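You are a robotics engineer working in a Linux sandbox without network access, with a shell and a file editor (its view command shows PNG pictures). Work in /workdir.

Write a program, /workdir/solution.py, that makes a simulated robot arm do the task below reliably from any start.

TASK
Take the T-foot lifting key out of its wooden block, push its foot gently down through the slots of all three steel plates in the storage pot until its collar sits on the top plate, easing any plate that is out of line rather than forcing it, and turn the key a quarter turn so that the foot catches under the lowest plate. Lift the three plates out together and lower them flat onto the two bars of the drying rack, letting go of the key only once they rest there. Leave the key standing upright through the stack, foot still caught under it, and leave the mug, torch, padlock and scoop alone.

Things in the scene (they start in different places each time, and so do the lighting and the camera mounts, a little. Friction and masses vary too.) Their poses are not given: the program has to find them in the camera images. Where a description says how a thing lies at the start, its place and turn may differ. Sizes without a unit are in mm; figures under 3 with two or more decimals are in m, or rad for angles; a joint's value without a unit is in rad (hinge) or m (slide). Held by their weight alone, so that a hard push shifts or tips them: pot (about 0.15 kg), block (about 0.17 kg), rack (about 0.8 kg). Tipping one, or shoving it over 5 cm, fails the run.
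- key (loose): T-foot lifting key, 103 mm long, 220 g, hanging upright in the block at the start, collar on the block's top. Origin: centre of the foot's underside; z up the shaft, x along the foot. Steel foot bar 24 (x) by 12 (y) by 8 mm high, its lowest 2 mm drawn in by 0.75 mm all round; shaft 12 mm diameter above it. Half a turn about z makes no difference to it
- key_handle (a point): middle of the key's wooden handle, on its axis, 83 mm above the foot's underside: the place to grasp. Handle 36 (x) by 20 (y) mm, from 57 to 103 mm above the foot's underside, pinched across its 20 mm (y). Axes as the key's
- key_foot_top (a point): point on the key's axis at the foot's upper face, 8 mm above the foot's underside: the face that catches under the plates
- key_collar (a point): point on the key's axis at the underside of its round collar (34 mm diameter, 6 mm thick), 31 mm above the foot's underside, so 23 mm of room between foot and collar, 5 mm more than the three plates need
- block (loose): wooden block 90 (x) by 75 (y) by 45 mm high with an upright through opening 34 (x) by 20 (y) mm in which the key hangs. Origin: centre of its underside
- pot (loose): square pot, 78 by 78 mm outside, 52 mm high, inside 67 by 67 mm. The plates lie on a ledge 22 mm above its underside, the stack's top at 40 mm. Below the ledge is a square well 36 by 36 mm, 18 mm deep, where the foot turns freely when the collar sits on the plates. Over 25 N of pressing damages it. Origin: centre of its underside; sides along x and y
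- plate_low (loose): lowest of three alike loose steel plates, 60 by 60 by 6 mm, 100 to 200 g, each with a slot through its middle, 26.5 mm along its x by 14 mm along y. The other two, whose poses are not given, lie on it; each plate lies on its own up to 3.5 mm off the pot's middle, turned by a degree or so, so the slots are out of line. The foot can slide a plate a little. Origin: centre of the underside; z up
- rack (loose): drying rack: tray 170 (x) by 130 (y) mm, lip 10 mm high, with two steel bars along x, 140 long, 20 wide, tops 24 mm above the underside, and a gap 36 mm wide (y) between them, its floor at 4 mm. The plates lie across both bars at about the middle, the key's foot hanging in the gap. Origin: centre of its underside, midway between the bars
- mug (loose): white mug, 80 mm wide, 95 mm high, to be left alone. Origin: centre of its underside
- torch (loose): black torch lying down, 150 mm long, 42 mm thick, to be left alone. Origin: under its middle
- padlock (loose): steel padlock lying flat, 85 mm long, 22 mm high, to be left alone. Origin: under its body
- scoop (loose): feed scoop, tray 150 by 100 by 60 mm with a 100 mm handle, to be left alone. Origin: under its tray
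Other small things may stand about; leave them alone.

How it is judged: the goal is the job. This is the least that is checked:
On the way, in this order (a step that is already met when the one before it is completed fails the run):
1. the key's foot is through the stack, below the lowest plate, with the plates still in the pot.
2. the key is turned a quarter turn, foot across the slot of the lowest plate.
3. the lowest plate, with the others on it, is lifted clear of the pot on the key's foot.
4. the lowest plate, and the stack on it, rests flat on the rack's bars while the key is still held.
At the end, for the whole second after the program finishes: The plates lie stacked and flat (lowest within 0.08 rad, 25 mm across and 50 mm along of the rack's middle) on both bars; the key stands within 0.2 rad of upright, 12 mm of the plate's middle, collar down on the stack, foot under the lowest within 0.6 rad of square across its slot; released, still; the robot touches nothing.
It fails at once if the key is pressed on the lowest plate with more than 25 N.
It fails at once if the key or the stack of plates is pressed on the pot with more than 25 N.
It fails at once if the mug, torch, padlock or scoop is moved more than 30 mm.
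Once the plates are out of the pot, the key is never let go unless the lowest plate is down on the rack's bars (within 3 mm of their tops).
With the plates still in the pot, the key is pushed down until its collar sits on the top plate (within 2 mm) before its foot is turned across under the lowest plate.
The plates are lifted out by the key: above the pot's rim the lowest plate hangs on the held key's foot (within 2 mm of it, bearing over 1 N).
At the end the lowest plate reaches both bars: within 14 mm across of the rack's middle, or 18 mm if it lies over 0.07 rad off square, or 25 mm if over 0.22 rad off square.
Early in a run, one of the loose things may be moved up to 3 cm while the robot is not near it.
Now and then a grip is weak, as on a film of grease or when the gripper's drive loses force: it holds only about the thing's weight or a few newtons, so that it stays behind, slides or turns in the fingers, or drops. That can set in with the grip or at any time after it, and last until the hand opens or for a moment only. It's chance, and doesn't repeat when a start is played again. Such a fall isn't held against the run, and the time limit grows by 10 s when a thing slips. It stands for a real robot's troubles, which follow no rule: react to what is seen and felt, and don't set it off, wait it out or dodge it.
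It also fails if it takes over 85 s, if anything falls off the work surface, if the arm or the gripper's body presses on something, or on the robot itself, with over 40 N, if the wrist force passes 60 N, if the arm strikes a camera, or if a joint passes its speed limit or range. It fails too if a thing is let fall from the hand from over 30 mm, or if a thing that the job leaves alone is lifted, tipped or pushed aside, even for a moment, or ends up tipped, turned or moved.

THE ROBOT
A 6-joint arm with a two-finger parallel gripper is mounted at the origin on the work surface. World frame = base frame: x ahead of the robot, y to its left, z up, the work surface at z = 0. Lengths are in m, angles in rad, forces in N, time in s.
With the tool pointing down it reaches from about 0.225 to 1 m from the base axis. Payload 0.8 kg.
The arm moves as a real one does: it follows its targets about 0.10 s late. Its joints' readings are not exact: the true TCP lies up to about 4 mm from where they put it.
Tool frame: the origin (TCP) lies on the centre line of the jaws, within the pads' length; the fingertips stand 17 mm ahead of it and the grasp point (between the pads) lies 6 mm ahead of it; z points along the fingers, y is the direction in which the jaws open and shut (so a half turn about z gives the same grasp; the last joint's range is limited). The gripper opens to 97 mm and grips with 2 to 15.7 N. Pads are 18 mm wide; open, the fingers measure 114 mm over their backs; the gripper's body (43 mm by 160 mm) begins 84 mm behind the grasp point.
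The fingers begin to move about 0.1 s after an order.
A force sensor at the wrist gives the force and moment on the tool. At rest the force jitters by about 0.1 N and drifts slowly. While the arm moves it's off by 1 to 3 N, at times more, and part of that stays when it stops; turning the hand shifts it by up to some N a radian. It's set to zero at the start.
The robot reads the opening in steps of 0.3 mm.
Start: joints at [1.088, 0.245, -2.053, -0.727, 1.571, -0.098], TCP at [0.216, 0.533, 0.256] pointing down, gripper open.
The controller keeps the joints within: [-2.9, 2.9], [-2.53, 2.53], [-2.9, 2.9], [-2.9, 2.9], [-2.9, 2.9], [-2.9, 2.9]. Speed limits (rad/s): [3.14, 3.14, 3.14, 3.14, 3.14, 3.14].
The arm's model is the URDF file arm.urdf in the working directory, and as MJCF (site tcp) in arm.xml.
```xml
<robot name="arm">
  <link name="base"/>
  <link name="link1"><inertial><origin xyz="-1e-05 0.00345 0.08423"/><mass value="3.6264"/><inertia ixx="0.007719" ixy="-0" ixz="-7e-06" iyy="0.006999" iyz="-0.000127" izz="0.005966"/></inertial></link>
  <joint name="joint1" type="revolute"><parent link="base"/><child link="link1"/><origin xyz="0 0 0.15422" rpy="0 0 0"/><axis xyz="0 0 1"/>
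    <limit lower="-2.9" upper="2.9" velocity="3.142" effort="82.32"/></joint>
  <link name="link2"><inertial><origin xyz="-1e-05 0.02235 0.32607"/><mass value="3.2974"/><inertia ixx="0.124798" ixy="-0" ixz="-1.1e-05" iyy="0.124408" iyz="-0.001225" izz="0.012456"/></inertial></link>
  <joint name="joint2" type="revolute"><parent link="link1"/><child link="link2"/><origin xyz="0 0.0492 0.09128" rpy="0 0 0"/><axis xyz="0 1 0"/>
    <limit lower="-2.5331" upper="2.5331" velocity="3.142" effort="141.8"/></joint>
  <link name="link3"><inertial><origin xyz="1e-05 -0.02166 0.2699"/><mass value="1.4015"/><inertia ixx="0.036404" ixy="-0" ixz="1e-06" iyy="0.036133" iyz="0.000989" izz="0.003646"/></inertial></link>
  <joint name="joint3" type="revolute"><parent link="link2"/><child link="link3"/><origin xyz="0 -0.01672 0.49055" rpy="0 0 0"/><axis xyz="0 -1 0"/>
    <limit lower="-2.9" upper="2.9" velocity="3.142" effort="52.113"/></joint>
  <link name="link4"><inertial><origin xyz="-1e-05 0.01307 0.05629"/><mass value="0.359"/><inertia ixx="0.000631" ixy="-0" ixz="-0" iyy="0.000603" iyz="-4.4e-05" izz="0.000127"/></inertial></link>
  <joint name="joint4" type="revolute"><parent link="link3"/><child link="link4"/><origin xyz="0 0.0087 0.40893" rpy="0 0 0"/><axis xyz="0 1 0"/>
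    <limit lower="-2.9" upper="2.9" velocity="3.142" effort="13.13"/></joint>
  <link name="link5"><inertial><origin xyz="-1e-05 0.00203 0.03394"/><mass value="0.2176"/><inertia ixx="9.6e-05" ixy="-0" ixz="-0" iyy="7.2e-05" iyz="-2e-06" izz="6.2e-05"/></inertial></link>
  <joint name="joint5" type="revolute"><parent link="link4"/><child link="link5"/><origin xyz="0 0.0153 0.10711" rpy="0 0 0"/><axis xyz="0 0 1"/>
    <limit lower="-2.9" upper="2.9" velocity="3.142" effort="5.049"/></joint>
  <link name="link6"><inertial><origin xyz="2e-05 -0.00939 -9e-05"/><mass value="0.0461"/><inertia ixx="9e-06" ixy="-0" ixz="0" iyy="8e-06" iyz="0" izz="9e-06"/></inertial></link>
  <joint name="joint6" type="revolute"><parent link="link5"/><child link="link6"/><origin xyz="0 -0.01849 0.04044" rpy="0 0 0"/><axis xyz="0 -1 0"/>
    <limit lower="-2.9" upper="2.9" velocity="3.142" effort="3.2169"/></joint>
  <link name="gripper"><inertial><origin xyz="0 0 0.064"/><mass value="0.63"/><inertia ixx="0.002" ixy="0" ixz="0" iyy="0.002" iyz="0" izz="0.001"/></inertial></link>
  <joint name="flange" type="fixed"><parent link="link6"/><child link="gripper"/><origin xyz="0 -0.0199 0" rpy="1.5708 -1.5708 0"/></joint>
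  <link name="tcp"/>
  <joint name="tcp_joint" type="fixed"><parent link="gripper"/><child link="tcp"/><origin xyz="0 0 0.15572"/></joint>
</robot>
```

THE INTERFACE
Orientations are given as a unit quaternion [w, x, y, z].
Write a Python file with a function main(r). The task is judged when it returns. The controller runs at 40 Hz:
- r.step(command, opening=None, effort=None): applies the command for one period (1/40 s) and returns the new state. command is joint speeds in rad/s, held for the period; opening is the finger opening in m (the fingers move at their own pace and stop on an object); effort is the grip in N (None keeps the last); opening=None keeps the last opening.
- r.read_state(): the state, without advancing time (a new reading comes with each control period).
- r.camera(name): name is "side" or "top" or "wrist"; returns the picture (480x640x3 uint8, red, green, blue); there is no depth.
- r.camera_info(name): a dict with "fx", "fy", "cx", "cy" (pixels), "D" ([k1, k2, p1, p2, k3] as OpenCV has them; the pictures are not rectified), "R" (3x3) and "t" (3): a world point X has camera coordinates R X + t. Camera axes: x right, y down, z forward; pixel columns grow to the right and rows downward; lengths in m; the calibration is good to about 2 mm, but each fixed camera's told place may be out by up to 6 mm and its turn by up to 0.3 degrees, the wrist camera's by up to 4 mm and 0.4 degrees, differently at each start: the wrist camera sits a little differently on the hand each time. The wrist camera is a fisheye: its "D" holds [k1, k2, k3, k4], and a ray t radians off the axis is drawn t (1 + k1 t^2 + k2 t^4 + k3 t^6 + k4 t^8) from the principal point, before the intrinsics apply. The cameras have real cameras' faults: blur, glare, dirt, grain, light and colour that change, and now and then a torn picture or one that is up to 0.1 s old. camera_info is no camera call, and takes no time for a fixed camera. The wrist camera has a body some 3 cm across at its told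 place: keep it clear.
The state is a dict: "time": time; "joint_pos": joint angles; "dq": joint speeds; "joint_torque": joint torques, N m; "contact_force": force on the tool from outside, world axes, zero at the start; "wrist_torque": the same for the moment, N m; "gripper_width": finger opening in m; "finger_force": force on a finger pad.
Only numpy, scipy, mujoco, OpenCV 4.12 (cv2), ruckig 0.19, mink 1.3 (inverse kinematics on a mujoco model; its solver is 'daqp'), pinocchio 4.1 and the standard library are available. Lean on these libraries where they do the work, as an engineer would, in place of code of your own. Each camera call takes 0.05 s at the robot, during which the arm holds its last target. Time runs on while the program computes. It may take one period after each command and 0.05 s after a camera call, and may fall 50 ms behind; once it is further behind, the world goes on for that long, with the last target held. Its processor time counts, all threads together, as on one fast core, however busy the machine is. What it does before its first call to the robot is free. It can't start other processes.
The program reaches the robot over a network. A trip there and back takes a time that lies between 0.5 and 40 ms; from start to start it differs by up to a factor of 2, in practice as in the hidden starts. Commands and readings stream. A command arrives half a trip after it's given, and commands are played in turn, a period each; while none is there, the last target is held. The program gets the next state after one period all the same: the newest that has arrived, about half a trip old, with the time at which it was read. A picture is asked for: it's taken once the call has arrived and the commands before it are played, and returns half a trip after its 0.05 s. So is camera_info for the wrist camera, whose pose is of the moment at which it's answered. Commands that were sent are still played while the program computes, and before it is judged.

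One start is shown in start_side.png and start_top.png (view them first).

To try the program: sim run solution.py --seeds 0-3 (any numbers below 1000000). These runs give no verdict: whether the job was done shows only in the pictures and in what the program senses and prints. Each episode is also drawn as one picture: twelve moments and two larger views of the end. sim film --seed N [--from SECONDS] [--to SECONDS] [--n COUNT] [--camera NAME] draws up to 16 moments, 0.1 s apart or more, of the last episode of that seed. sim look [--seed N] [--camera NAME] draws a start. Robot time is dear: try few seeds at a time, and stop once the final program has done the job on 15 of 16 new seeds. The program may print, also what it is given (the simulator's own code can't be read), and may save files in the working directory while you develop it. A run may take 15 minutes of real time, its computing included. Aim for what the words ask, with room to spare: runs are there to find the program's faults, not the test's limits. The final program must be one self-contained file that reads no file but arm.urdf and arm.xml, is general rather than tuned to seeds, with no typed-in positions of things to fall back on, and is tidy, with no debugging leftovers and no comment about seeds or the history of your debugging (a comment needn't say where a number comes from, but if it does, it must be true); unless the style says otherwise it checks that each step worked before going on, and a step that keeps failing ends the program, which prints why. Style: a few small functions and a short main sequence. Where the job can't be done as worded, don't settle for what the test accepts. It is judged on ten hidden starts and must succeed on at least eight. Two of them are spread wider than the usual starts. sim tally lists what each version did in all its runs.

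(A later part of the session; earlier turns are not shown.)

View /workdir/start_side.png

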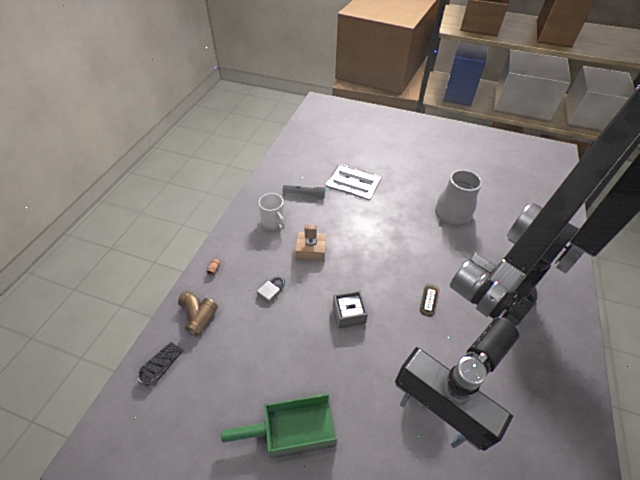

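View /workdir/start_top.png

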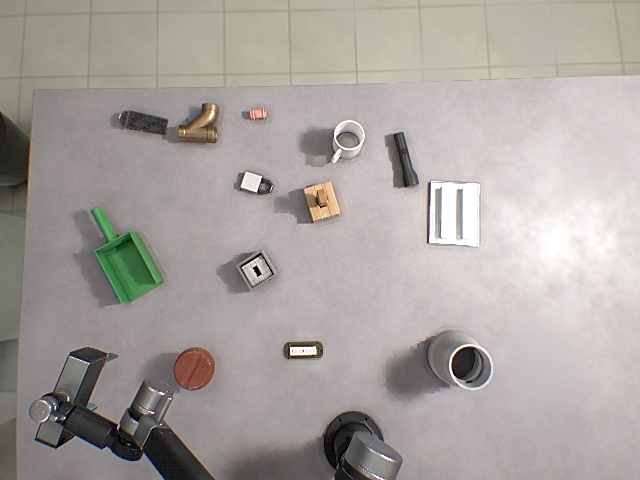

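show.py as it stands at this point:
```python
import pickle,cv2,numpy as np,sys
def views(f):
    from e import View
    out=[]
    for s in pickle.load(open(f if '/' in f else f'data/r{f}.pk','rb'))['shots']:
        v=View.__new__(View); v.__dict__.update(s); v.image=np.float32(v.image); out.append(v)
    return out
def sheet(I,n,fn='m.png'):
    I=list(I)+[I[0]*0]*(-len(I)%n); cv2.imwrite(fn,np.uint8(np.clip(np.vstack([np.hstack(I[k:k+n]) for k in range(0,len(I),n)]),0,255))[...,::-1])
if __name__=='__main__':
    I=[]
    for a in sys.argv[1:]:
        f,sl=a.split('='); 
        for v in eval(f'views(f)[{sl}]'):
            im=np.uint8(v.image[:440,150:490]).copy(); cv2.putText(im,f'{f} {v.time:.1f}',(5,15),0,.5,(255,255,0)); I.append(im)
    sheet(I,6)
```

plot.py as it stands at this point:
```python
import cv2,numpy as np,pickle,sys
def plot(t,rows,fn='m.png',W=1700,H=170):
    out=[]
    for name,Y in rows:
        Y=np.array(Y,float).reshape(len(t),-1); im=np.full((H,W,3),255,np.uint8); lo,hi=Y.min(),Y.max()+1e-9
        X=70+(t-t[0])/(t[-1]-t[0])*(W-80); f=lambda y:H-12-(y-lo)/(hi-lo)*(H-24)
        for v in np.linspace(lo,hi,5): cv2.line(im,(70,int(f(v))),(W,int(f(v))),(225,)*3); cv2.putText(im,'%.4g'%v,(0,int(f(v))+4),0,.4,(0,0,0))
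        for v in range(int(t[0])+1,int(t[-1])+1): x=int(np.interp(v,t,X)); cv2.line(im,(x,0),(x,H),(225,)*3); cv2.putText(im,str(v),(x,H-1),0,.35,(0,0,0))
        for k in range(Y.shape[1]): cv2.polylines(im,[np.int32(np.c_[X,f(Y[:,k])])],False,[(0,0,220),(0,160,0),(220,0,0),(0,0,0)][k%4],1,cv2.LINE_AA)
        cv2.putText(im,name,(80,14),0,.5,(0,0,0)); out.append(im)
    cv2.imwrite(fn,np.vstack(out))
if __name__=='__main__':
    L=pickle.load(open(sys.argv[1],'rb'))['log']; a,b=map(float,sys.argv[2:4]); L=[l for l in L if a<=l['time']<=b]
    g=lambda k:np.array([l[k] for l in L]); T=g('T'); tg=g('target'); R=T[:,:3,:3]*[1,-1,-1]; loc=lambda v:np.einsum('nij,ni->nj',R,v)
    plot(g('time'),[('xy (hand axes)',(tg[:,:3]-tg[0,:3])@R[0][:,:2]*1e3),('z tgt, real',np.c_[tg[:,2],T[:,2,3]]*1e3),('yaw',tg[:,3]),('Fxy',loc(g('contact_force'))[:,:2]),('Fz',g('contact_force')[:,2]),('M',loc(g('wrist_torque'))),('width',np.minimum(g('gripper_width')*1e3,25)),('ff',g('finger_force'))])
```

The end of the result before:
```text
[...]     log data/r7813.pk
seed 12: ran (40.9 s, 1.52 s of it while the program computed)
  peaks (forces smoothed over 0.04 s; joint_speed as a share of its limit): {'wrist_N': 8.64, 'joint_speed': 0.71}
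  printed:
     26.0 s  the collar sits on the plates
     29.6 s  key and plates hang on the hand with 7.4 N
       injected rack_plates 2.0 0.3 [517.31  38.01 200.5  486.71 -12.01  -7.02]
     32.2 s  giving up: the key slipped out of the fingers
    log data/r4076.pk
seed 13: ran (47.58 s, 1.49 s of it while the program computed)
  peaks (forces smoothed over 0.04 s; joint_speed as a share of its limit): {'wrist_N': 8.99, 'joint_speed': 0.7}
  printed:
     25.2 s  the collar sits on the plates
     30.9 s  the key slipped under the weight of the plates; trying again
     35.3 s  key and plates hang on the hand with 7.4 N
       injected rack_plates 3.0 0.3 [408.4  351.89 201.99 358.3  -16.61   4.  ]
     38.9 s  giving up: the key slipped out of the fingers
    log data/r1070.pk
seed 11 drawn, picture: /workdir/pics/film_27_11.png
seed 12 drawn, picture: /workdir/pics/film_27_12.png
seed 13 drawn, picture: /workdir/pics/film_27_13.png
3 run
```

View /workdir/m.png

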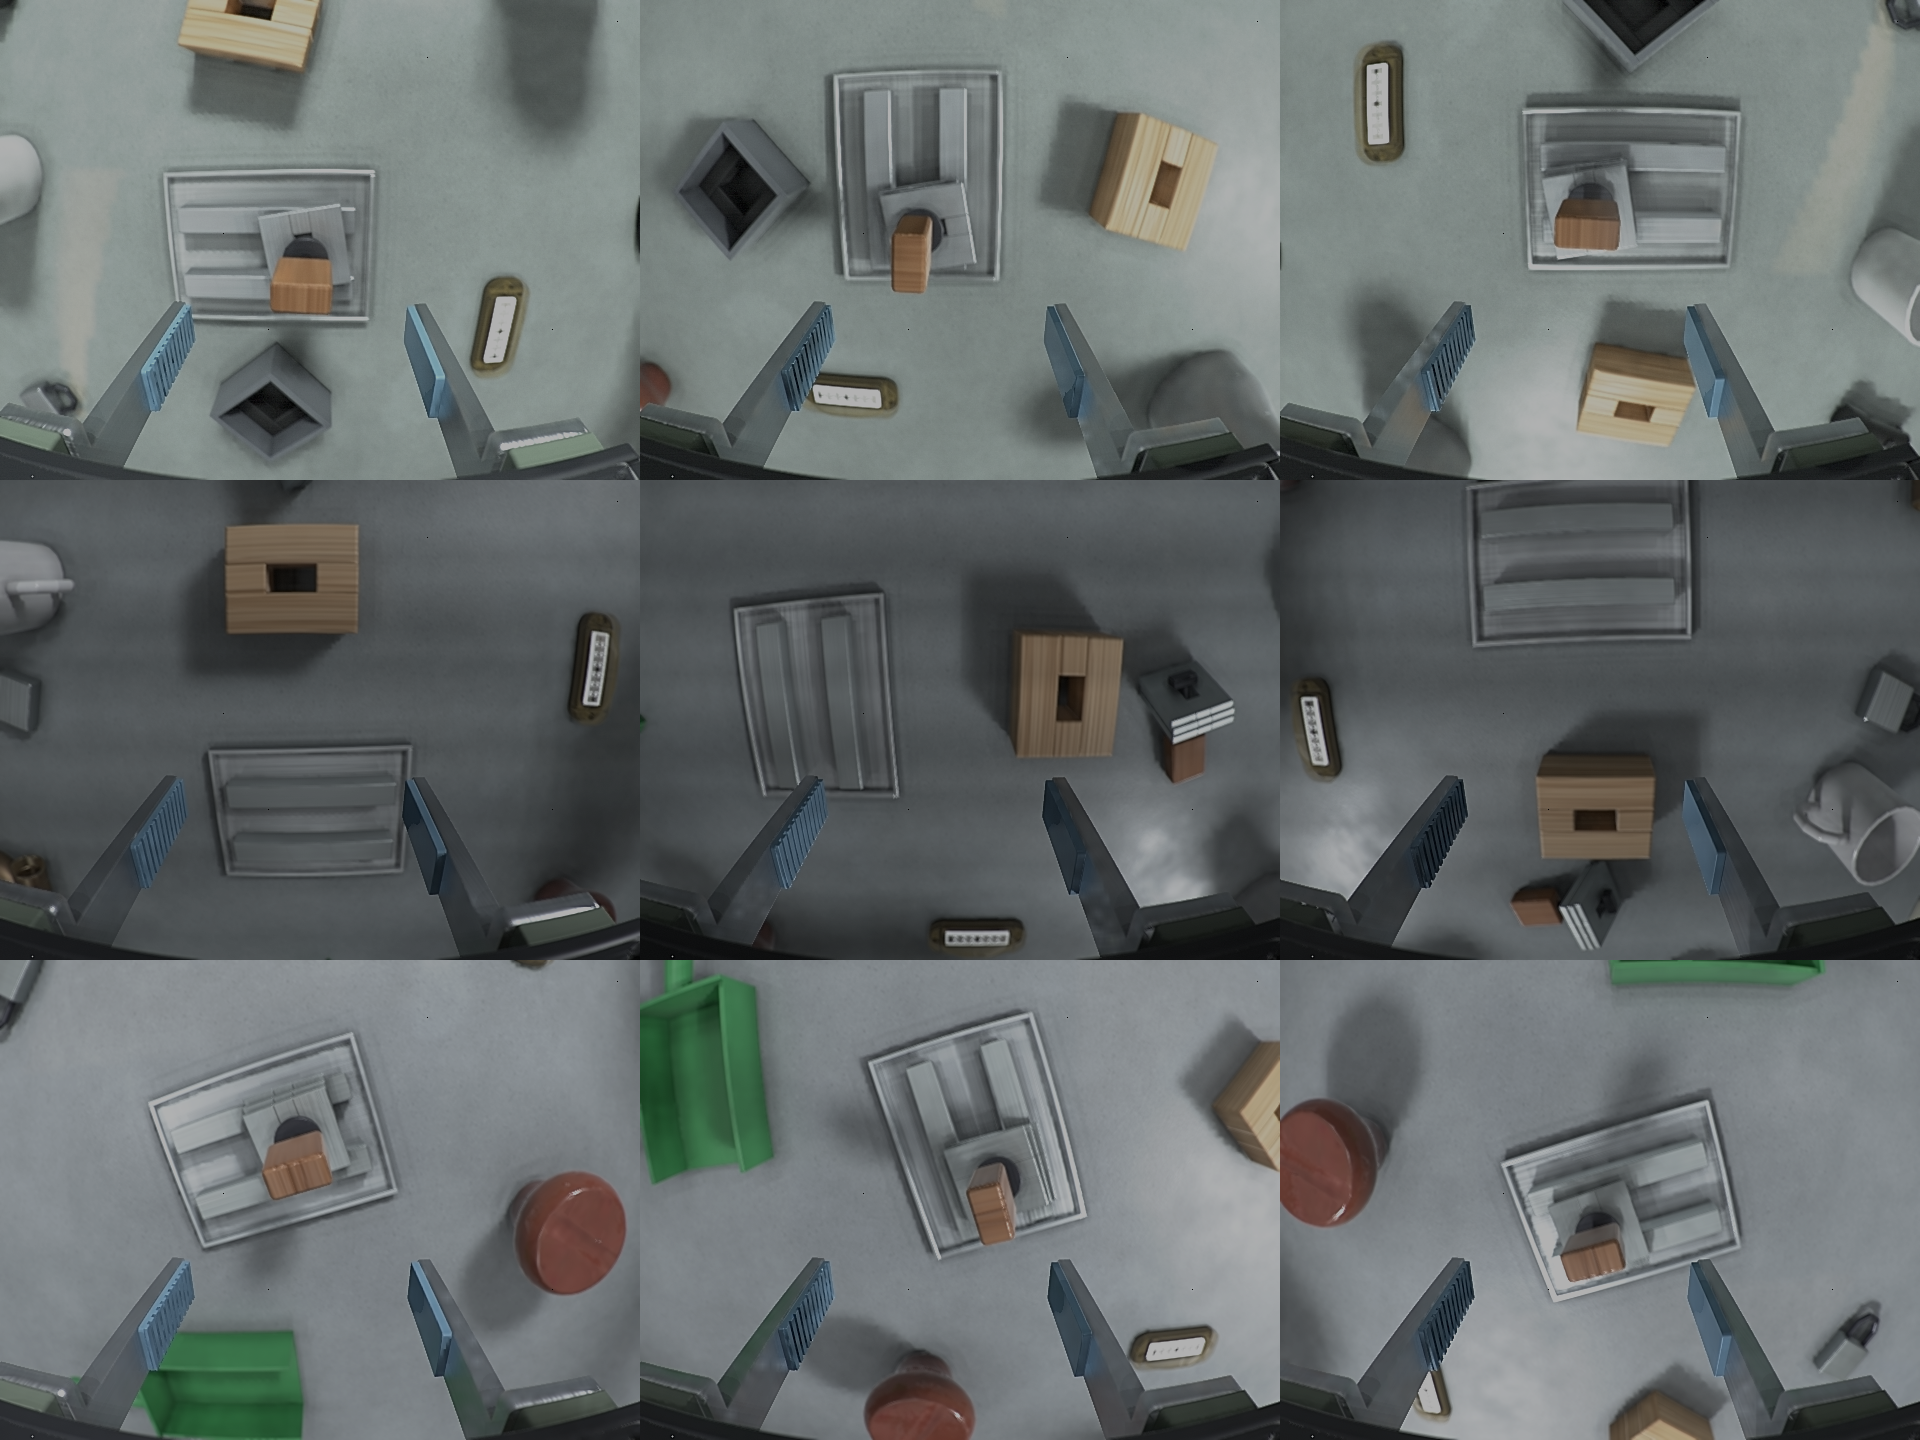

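```bash
cd /workdir; cat > keyv.py <<'E'


def materials(view):
    """How much each pixel looks like wood, like the handle's redder wood, and like the key's dark steel."""
    colour = cv2.GaussianBlur(view.image / np.median(view.image[::4, ::4], (0, 1)), (0, 0), 0.7)
    wood = np.clip((colour @ WOOD / (colour @ GREY + 0.2) - 0.06) / 0.3, 0, 1)
    smooth = cv2.GaussianBlur(colour, (0, 0), 1.2)
    redness = (smooth[..., 0] - smooth[..., 1]) / np.maximum(smooth @ WOOD, 0.03)
    return wood, wood * np.clip((redness - 0.49) / 0.07, 0, 1), (1 - wood) * np.clip((1 - colour @ GREY) / 0.7, 0, 1)


def box_edges(size, z, grow):
    """Points along the twelve edges of a box whose faces are moved out by `grow`."""
    lattice = np.stack(np.meshgrid(*[[-1, -0.7, 0, 0.7, 1]] * 3), -1).reshape(-1, 3)
    lattice = lattice[(np.abs(lattice) == 1).sum(1) == 2]
    return lattice * size / 2 + np.trunc(lattice) * grow + [0, 0, z]


def key_edges(grow):
    """Points on the edges of the handle, and of collar, shaft and foot, from the handle's middle."""
    rings = [arc(radius + grow, z, 0, np.pi, 10)[:, 0] / MM for radius, z in ((17, 31 - grow), (17, 37 + grow), (6, 47))]
    steel = np.vstack([*rings, box_edges([24, 12, 8], 4, grow)[::2]])
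    return [part * MM - [0, 0, GRASP] for part in (box_edges([35.4, 19.4, 45.4], 80, grow), steel)]


def fit_loose_key(views, near):
    """Place of the handle and rotation of a key in any attitude, by a narrowing random search on its outline."""
    images, random = [materials(view)[1:] for view in views], np.random.default_rng(0)
    grid = np.r_[near[:2], 0] + np.stack(np.mgrid[-50:50:2, -50:50:2, -60:190:2], -1).reshape(2500, -1, 3) * MM
    hull = np.prod([view.sample(grid, handle) for view, (handle, _) in zip(views, images)], 0) ** 2
    require(hull.sum() > 500, "the key's handle is not to be seen")
    places = np.average(grid, (0, 1), hull) + random.normal(size=(5000, 3)) * [MM, MM, 5 * MM]
    rotations = Rotation.random(len(places), random)
    places += rotations.apply([0, 0, 3 * MM])
    for spread in np.geomspace(1, 0.08, 14):
        score, margin = 0, 0.6 + 2 * spread
        for sign, weight in (-1, 1.3), (1, -1):
            for part, points in enumerate(key_edges(sign * margin)):
                points = points @ rotations.inv().as_matrix() + places[:, None]
                for view, image in zip(views, images):
                    score = score + weight / (1 + part) * view.sample(points, image[part]).mean(1)
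        best = np.argsort(-score)[np.arange(700) % int(70 * spread)]
        found = places[best[0]], rotations[best[0]]
        places = places[best] + random.normal(size=(700, 3)) * spread * [1.5 * MM, 1.5 * MM, 4 * MM]
        rotations = Rotation.from_rotvec(random.normal(size=(700, 3)) * spread * 0.14) * rotations[best]
    print(round(hull.sum()),score.max())
    return found
E
cat solution.py keyv.py > e.py; cat > t8.py <<'E'
from e import *
from show import *
import time,pickle
np.set_printoptions(precision=1,suppress=True)
I=[]
sets=[views('d'+f)[-4:-1] for f in('6159','1856','6264','7813','1070','4076')]
sets[-1]=[views('d4076')[i] for i in(-5,-3,-2)]
nears=[(.53,-.28),(.5,-.22),(.45,-.22),(.41,.02),(.41,.35),(.47,-.06)]
for s in(1,2,9):
    D=pickle.load(open(f'data/g{s}.pk','rb')); sets.append([View(np.mean(x['ims'],0),x['info']) for x in D['shots'][7:10]]); nears.append(D['o']['block'])
for V,n in zip(sets,nears):
    t=time.time(); p,R=fit_loose_key(V,n); print(p*1e3,R.as_euler('ZYX',degrees=True),np.degrees(np.arccos(R.as_matrix()[2,2])),time.time()-t)
    for v in V:
        im=cv2.resize(v.image,None,fx=2,fy=2)
        for q in v.project(R.apply(np.vstack(key_edges(0)))+p): cv2.circle(im,tuple(np.int32(q*2+1)),1,(0,255,0),-1)
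        I.append(cv2.getRectSubPix(im,(320,320),tuple(v.project(R.apply([0,0,-.03])+p)*2)))
sheet(I,6)
E
python3 t8.py;  python3 plot.py data/r1070.pk 9 39; cp m.png m2.png; python3 t8.py >/dev/null
```

View /workdir/m.png

View /workdir/m2.png

```text
5639 2.0071828
[ 549.5 -321.8   11.5] [30.7 11.7 94.4] 94.26769348379858 0.7100489139556885
1932 1.4728686
[ 501.  -221.8   90.6] [-61.9   0.6   0.4] 0.7071993007906683 0.6938018798828125
14466 2.154808
[ 431.4 -225.4   13.3] [-41.9   9.7  88.4] 88.43614369780633 0.5796494483947754
5031 2.1813667
[406.   38.3  90.3] [177.9  -0.6  -0.4] 0.7072088890105327 0.6146888732910156
2751 1.6501913
[412.2 332.5  91.1] [16.2 -0.8 -9.1] 9.174277130120464 0.6513857841491699
14201 1.7819511
[433.9 -61.9  13.7] [ 103.6   29.2 -122.8] 118.19770842436937 0.6960744857788086
2617 1.6576641
[ 447.4 -197.2  102.4] [-17.8   1.4  -1.5] 2.0177436118786316 0.7078404426574707
1525 1.6354173
[603.5 -13.   97.7] [-5.1  2.7  0.2] 2.694805969070263 0.6844816207885742
2650 1.6145288
[580.  102.7  99.9] [-163.2   -3.8   -1.4] 4.047180411746426 0.7060725688934326
```

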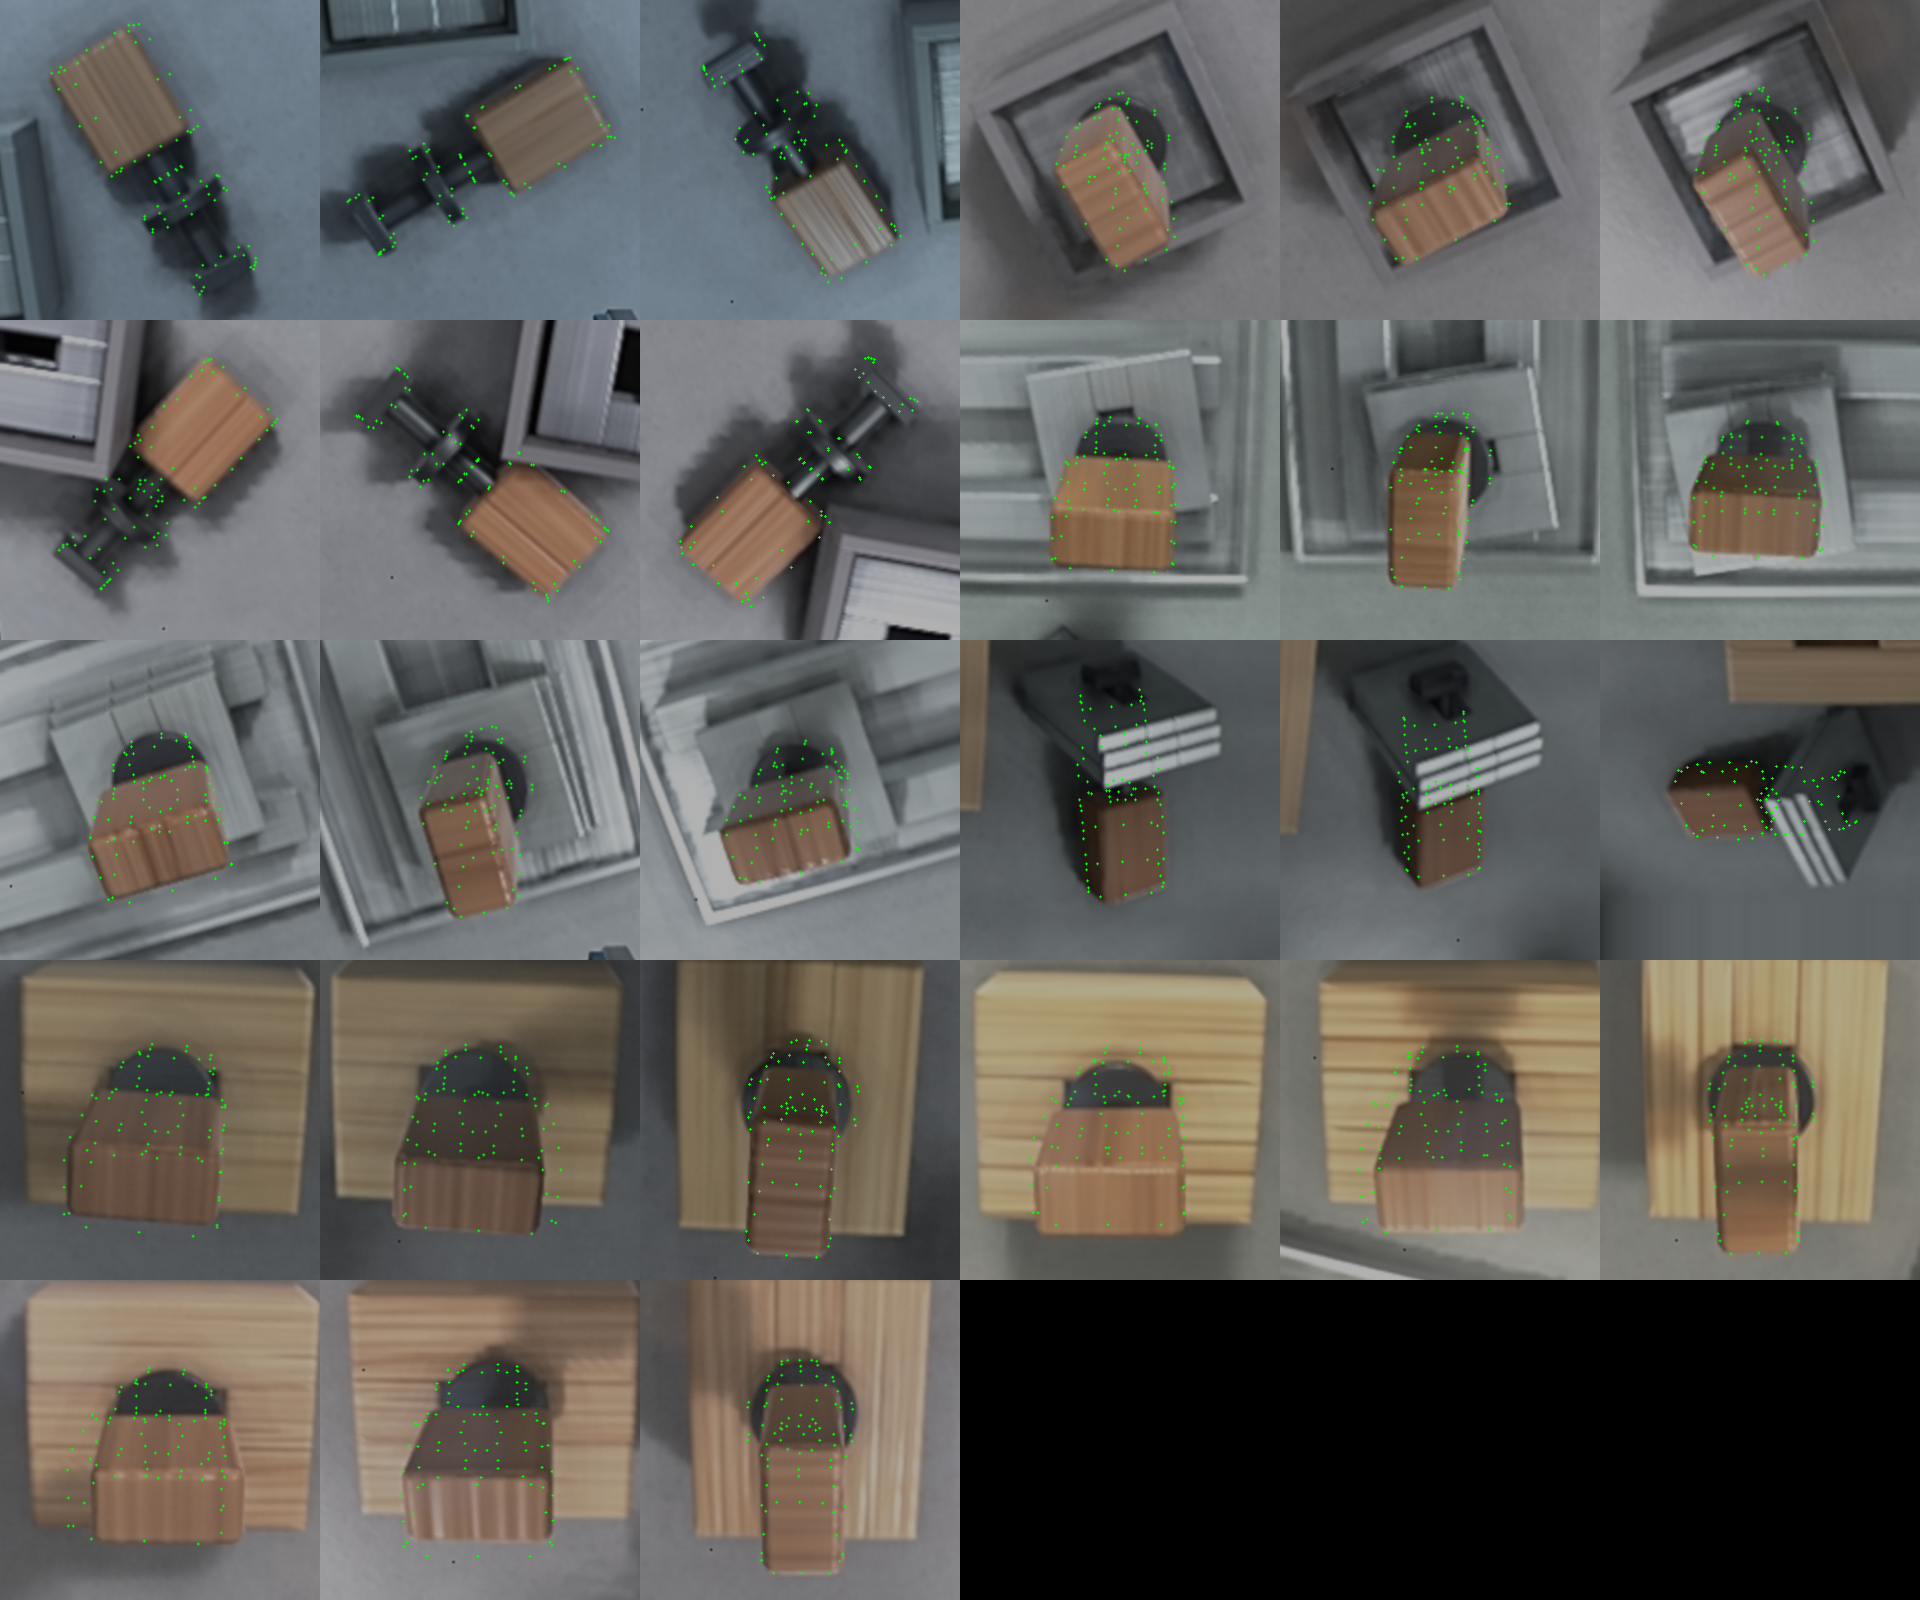

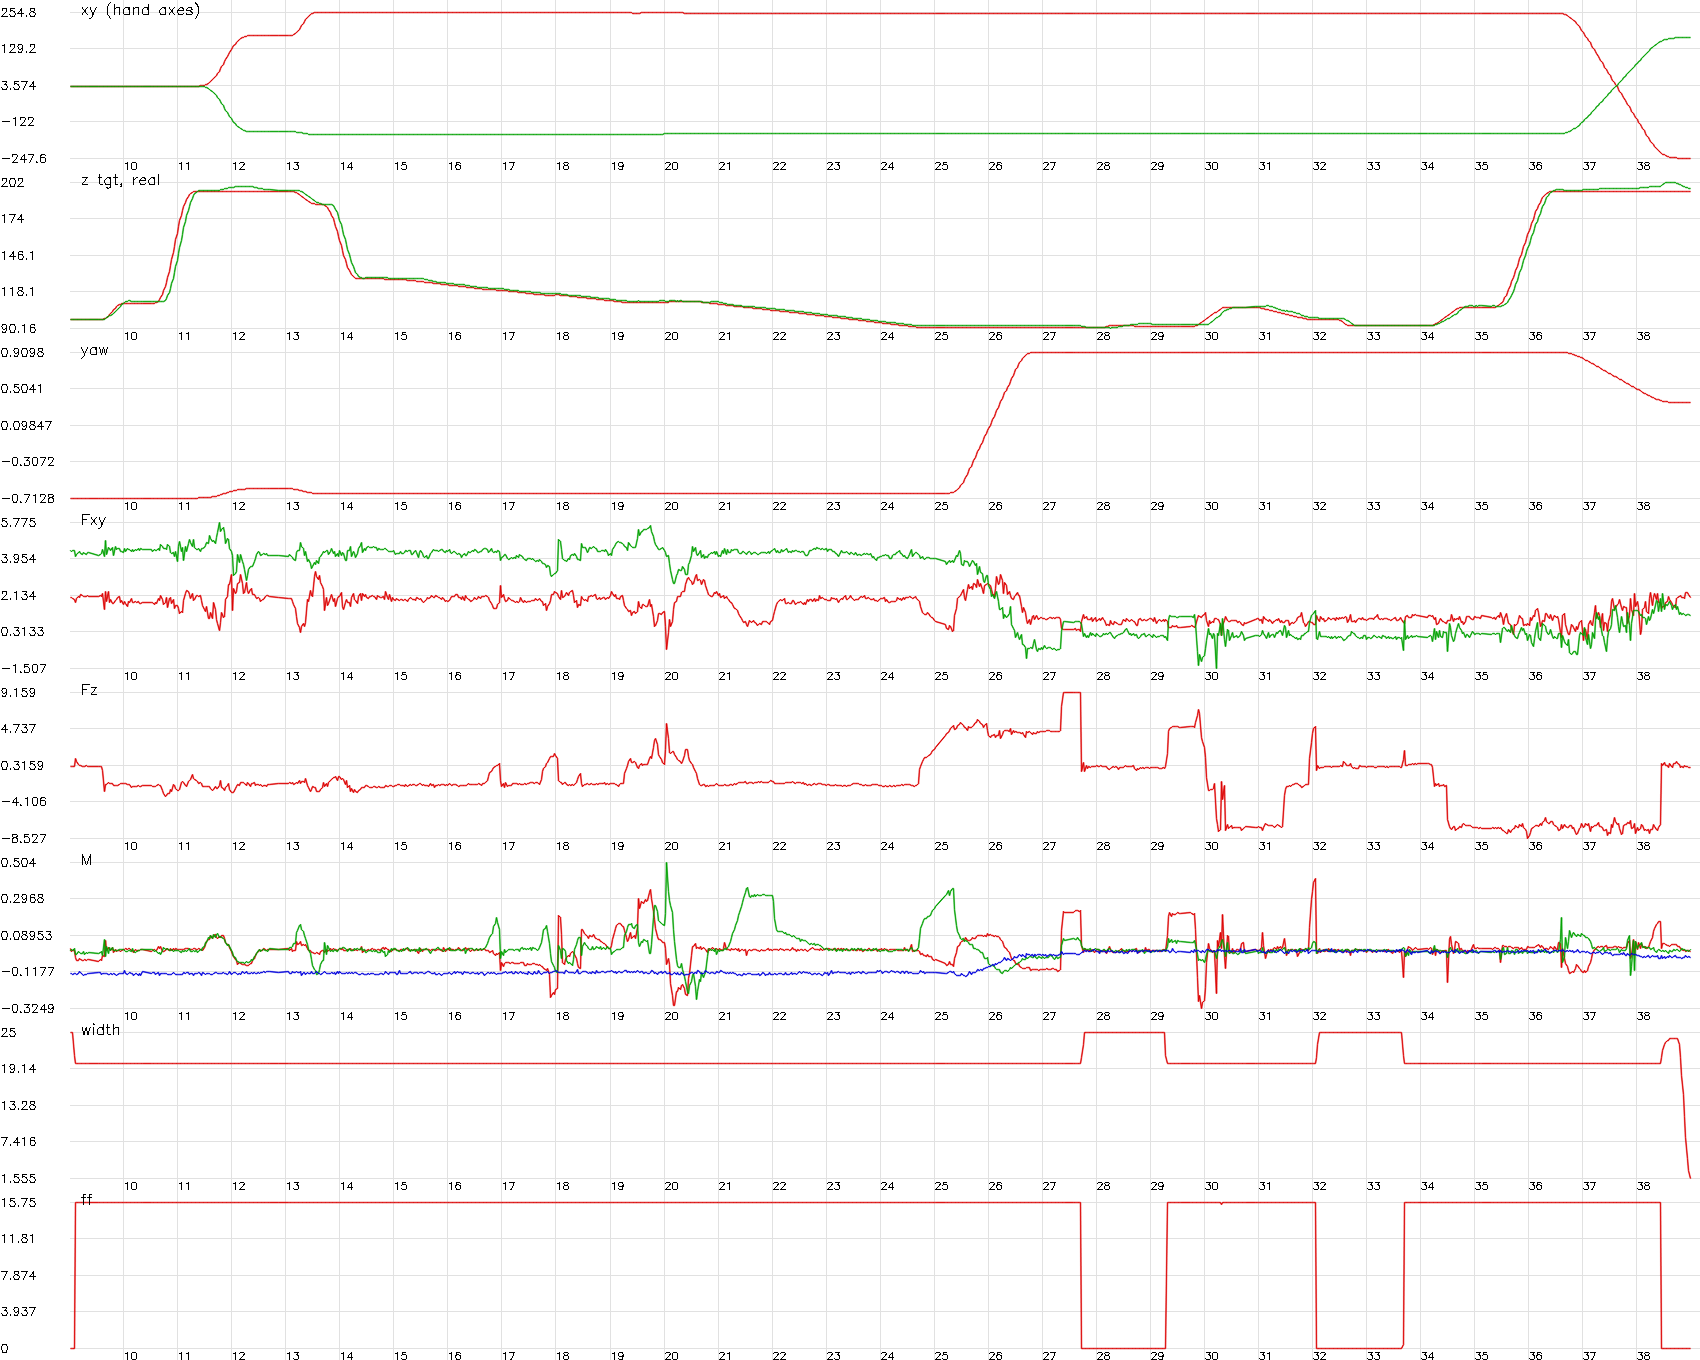

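```bash
cd /workdir; cat > t9.py <<'E'
from e import *
from show import *
import glob
for f in sorted(glob.glob('data/r[0-9]*.pk')):
    o=[(v.time,*key_in_hand(v,v.pose)*1e3) for v in views(f) if len(v.D)==4]
    print(f,' '.join('%.0f:(%.1f,%.0f)'%x for x in o if x[1]>-41))
E
python3 t9.py; python3 show.py 1070=3:13
```

View /workdir/m.png

```text
data/r1070.pk 10:(-1.6,30) 11:(-1.6,30) 13:(-1.2,50) 25:(-1.6,50) 28:(-12.4,240) 30:(-12.8,250) 31:(-18.8,250) 34:(-12.4,250) 35:(-12.4,250) 41:(22.4,-570) 42:(-31.6,-140) 44:(27.6,-600) 46:(3.2,240)
data/r1856.pk 10:(-2.4,60) 11:(-2.4,60) 13:(-2.4,80) 25:(-2.4,80) 27:(-2.8,50) 29:(-2.8,50) 34:(-38.0,430) 35:(-34.8,10)
data/r2490.pk 10:(-2.8,30) 11:(-3.6,40) 13:(-3.6,50) 15:(-4.0,30) 15:(-4.0,30) 18:(-4.0,30) 31:(-4.4,30)
data/r2788.pk 11:(-3.2,10) 12:(-3.2,20)
data/r4076.pk 10:(-1.2,10) 11:(-1.2,20) 13:(-0.8,20) 26:(-0.8,20) 28:(-1.2,30) 30:(-1.2,30) 34:(7.6,290) 37:(27.6,170) 39:(-13.2,330)
data/r6159.pk 10:(-4.0,30) 11:(-3.6,20) 20:(-24.4,260)
data/r6264.pk 10:(-6.0,10) 11:(-6.0,10) 18:(-20.8,-290) 20:(-23.6,-350)
data/r7725.pk 10:(-4.0,0) 11:(-16.4,10) 17:(-3.6,0) 18:(-16.4,10) 23:(-21.6,320)
data/r7729.pk 9:(-4.8,20) 11:(-4.4,20)
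data/r7813.pk 4:(11.2,-480) 12:(-5.2,40) 13:(-5.2,40) 16:(-5.2,10) 27:(-5.2,20) 29:(-4.8,30) 30:(-4.8,30) 36:(-21.2,-150) 38:(-6.8,590) 40:(10.8,-490)
data/r8757.pk 10:(-7.2,10) 12:(-6.8,20) 13:(-6.8,20) 25:(-6.8,20) 27:(-7.6,20) 28:(-7.6,20) 32:(-6.4,20) 34:(-6.8,10) 36:(-7.2,-10)
data/r9395.pk 6:(27.6,-600) 10:(-0.4,10) 11:(-0.4,20) 13:(-0.4,10) 26:(-0.4,10) 28:(-0.4,40) 29:(-0.4,40) 33:(-0.4,30) 34:(-0.8,20) 37:(-0.8,20)
data/r9744.pk 11:(-1.6,50)
```

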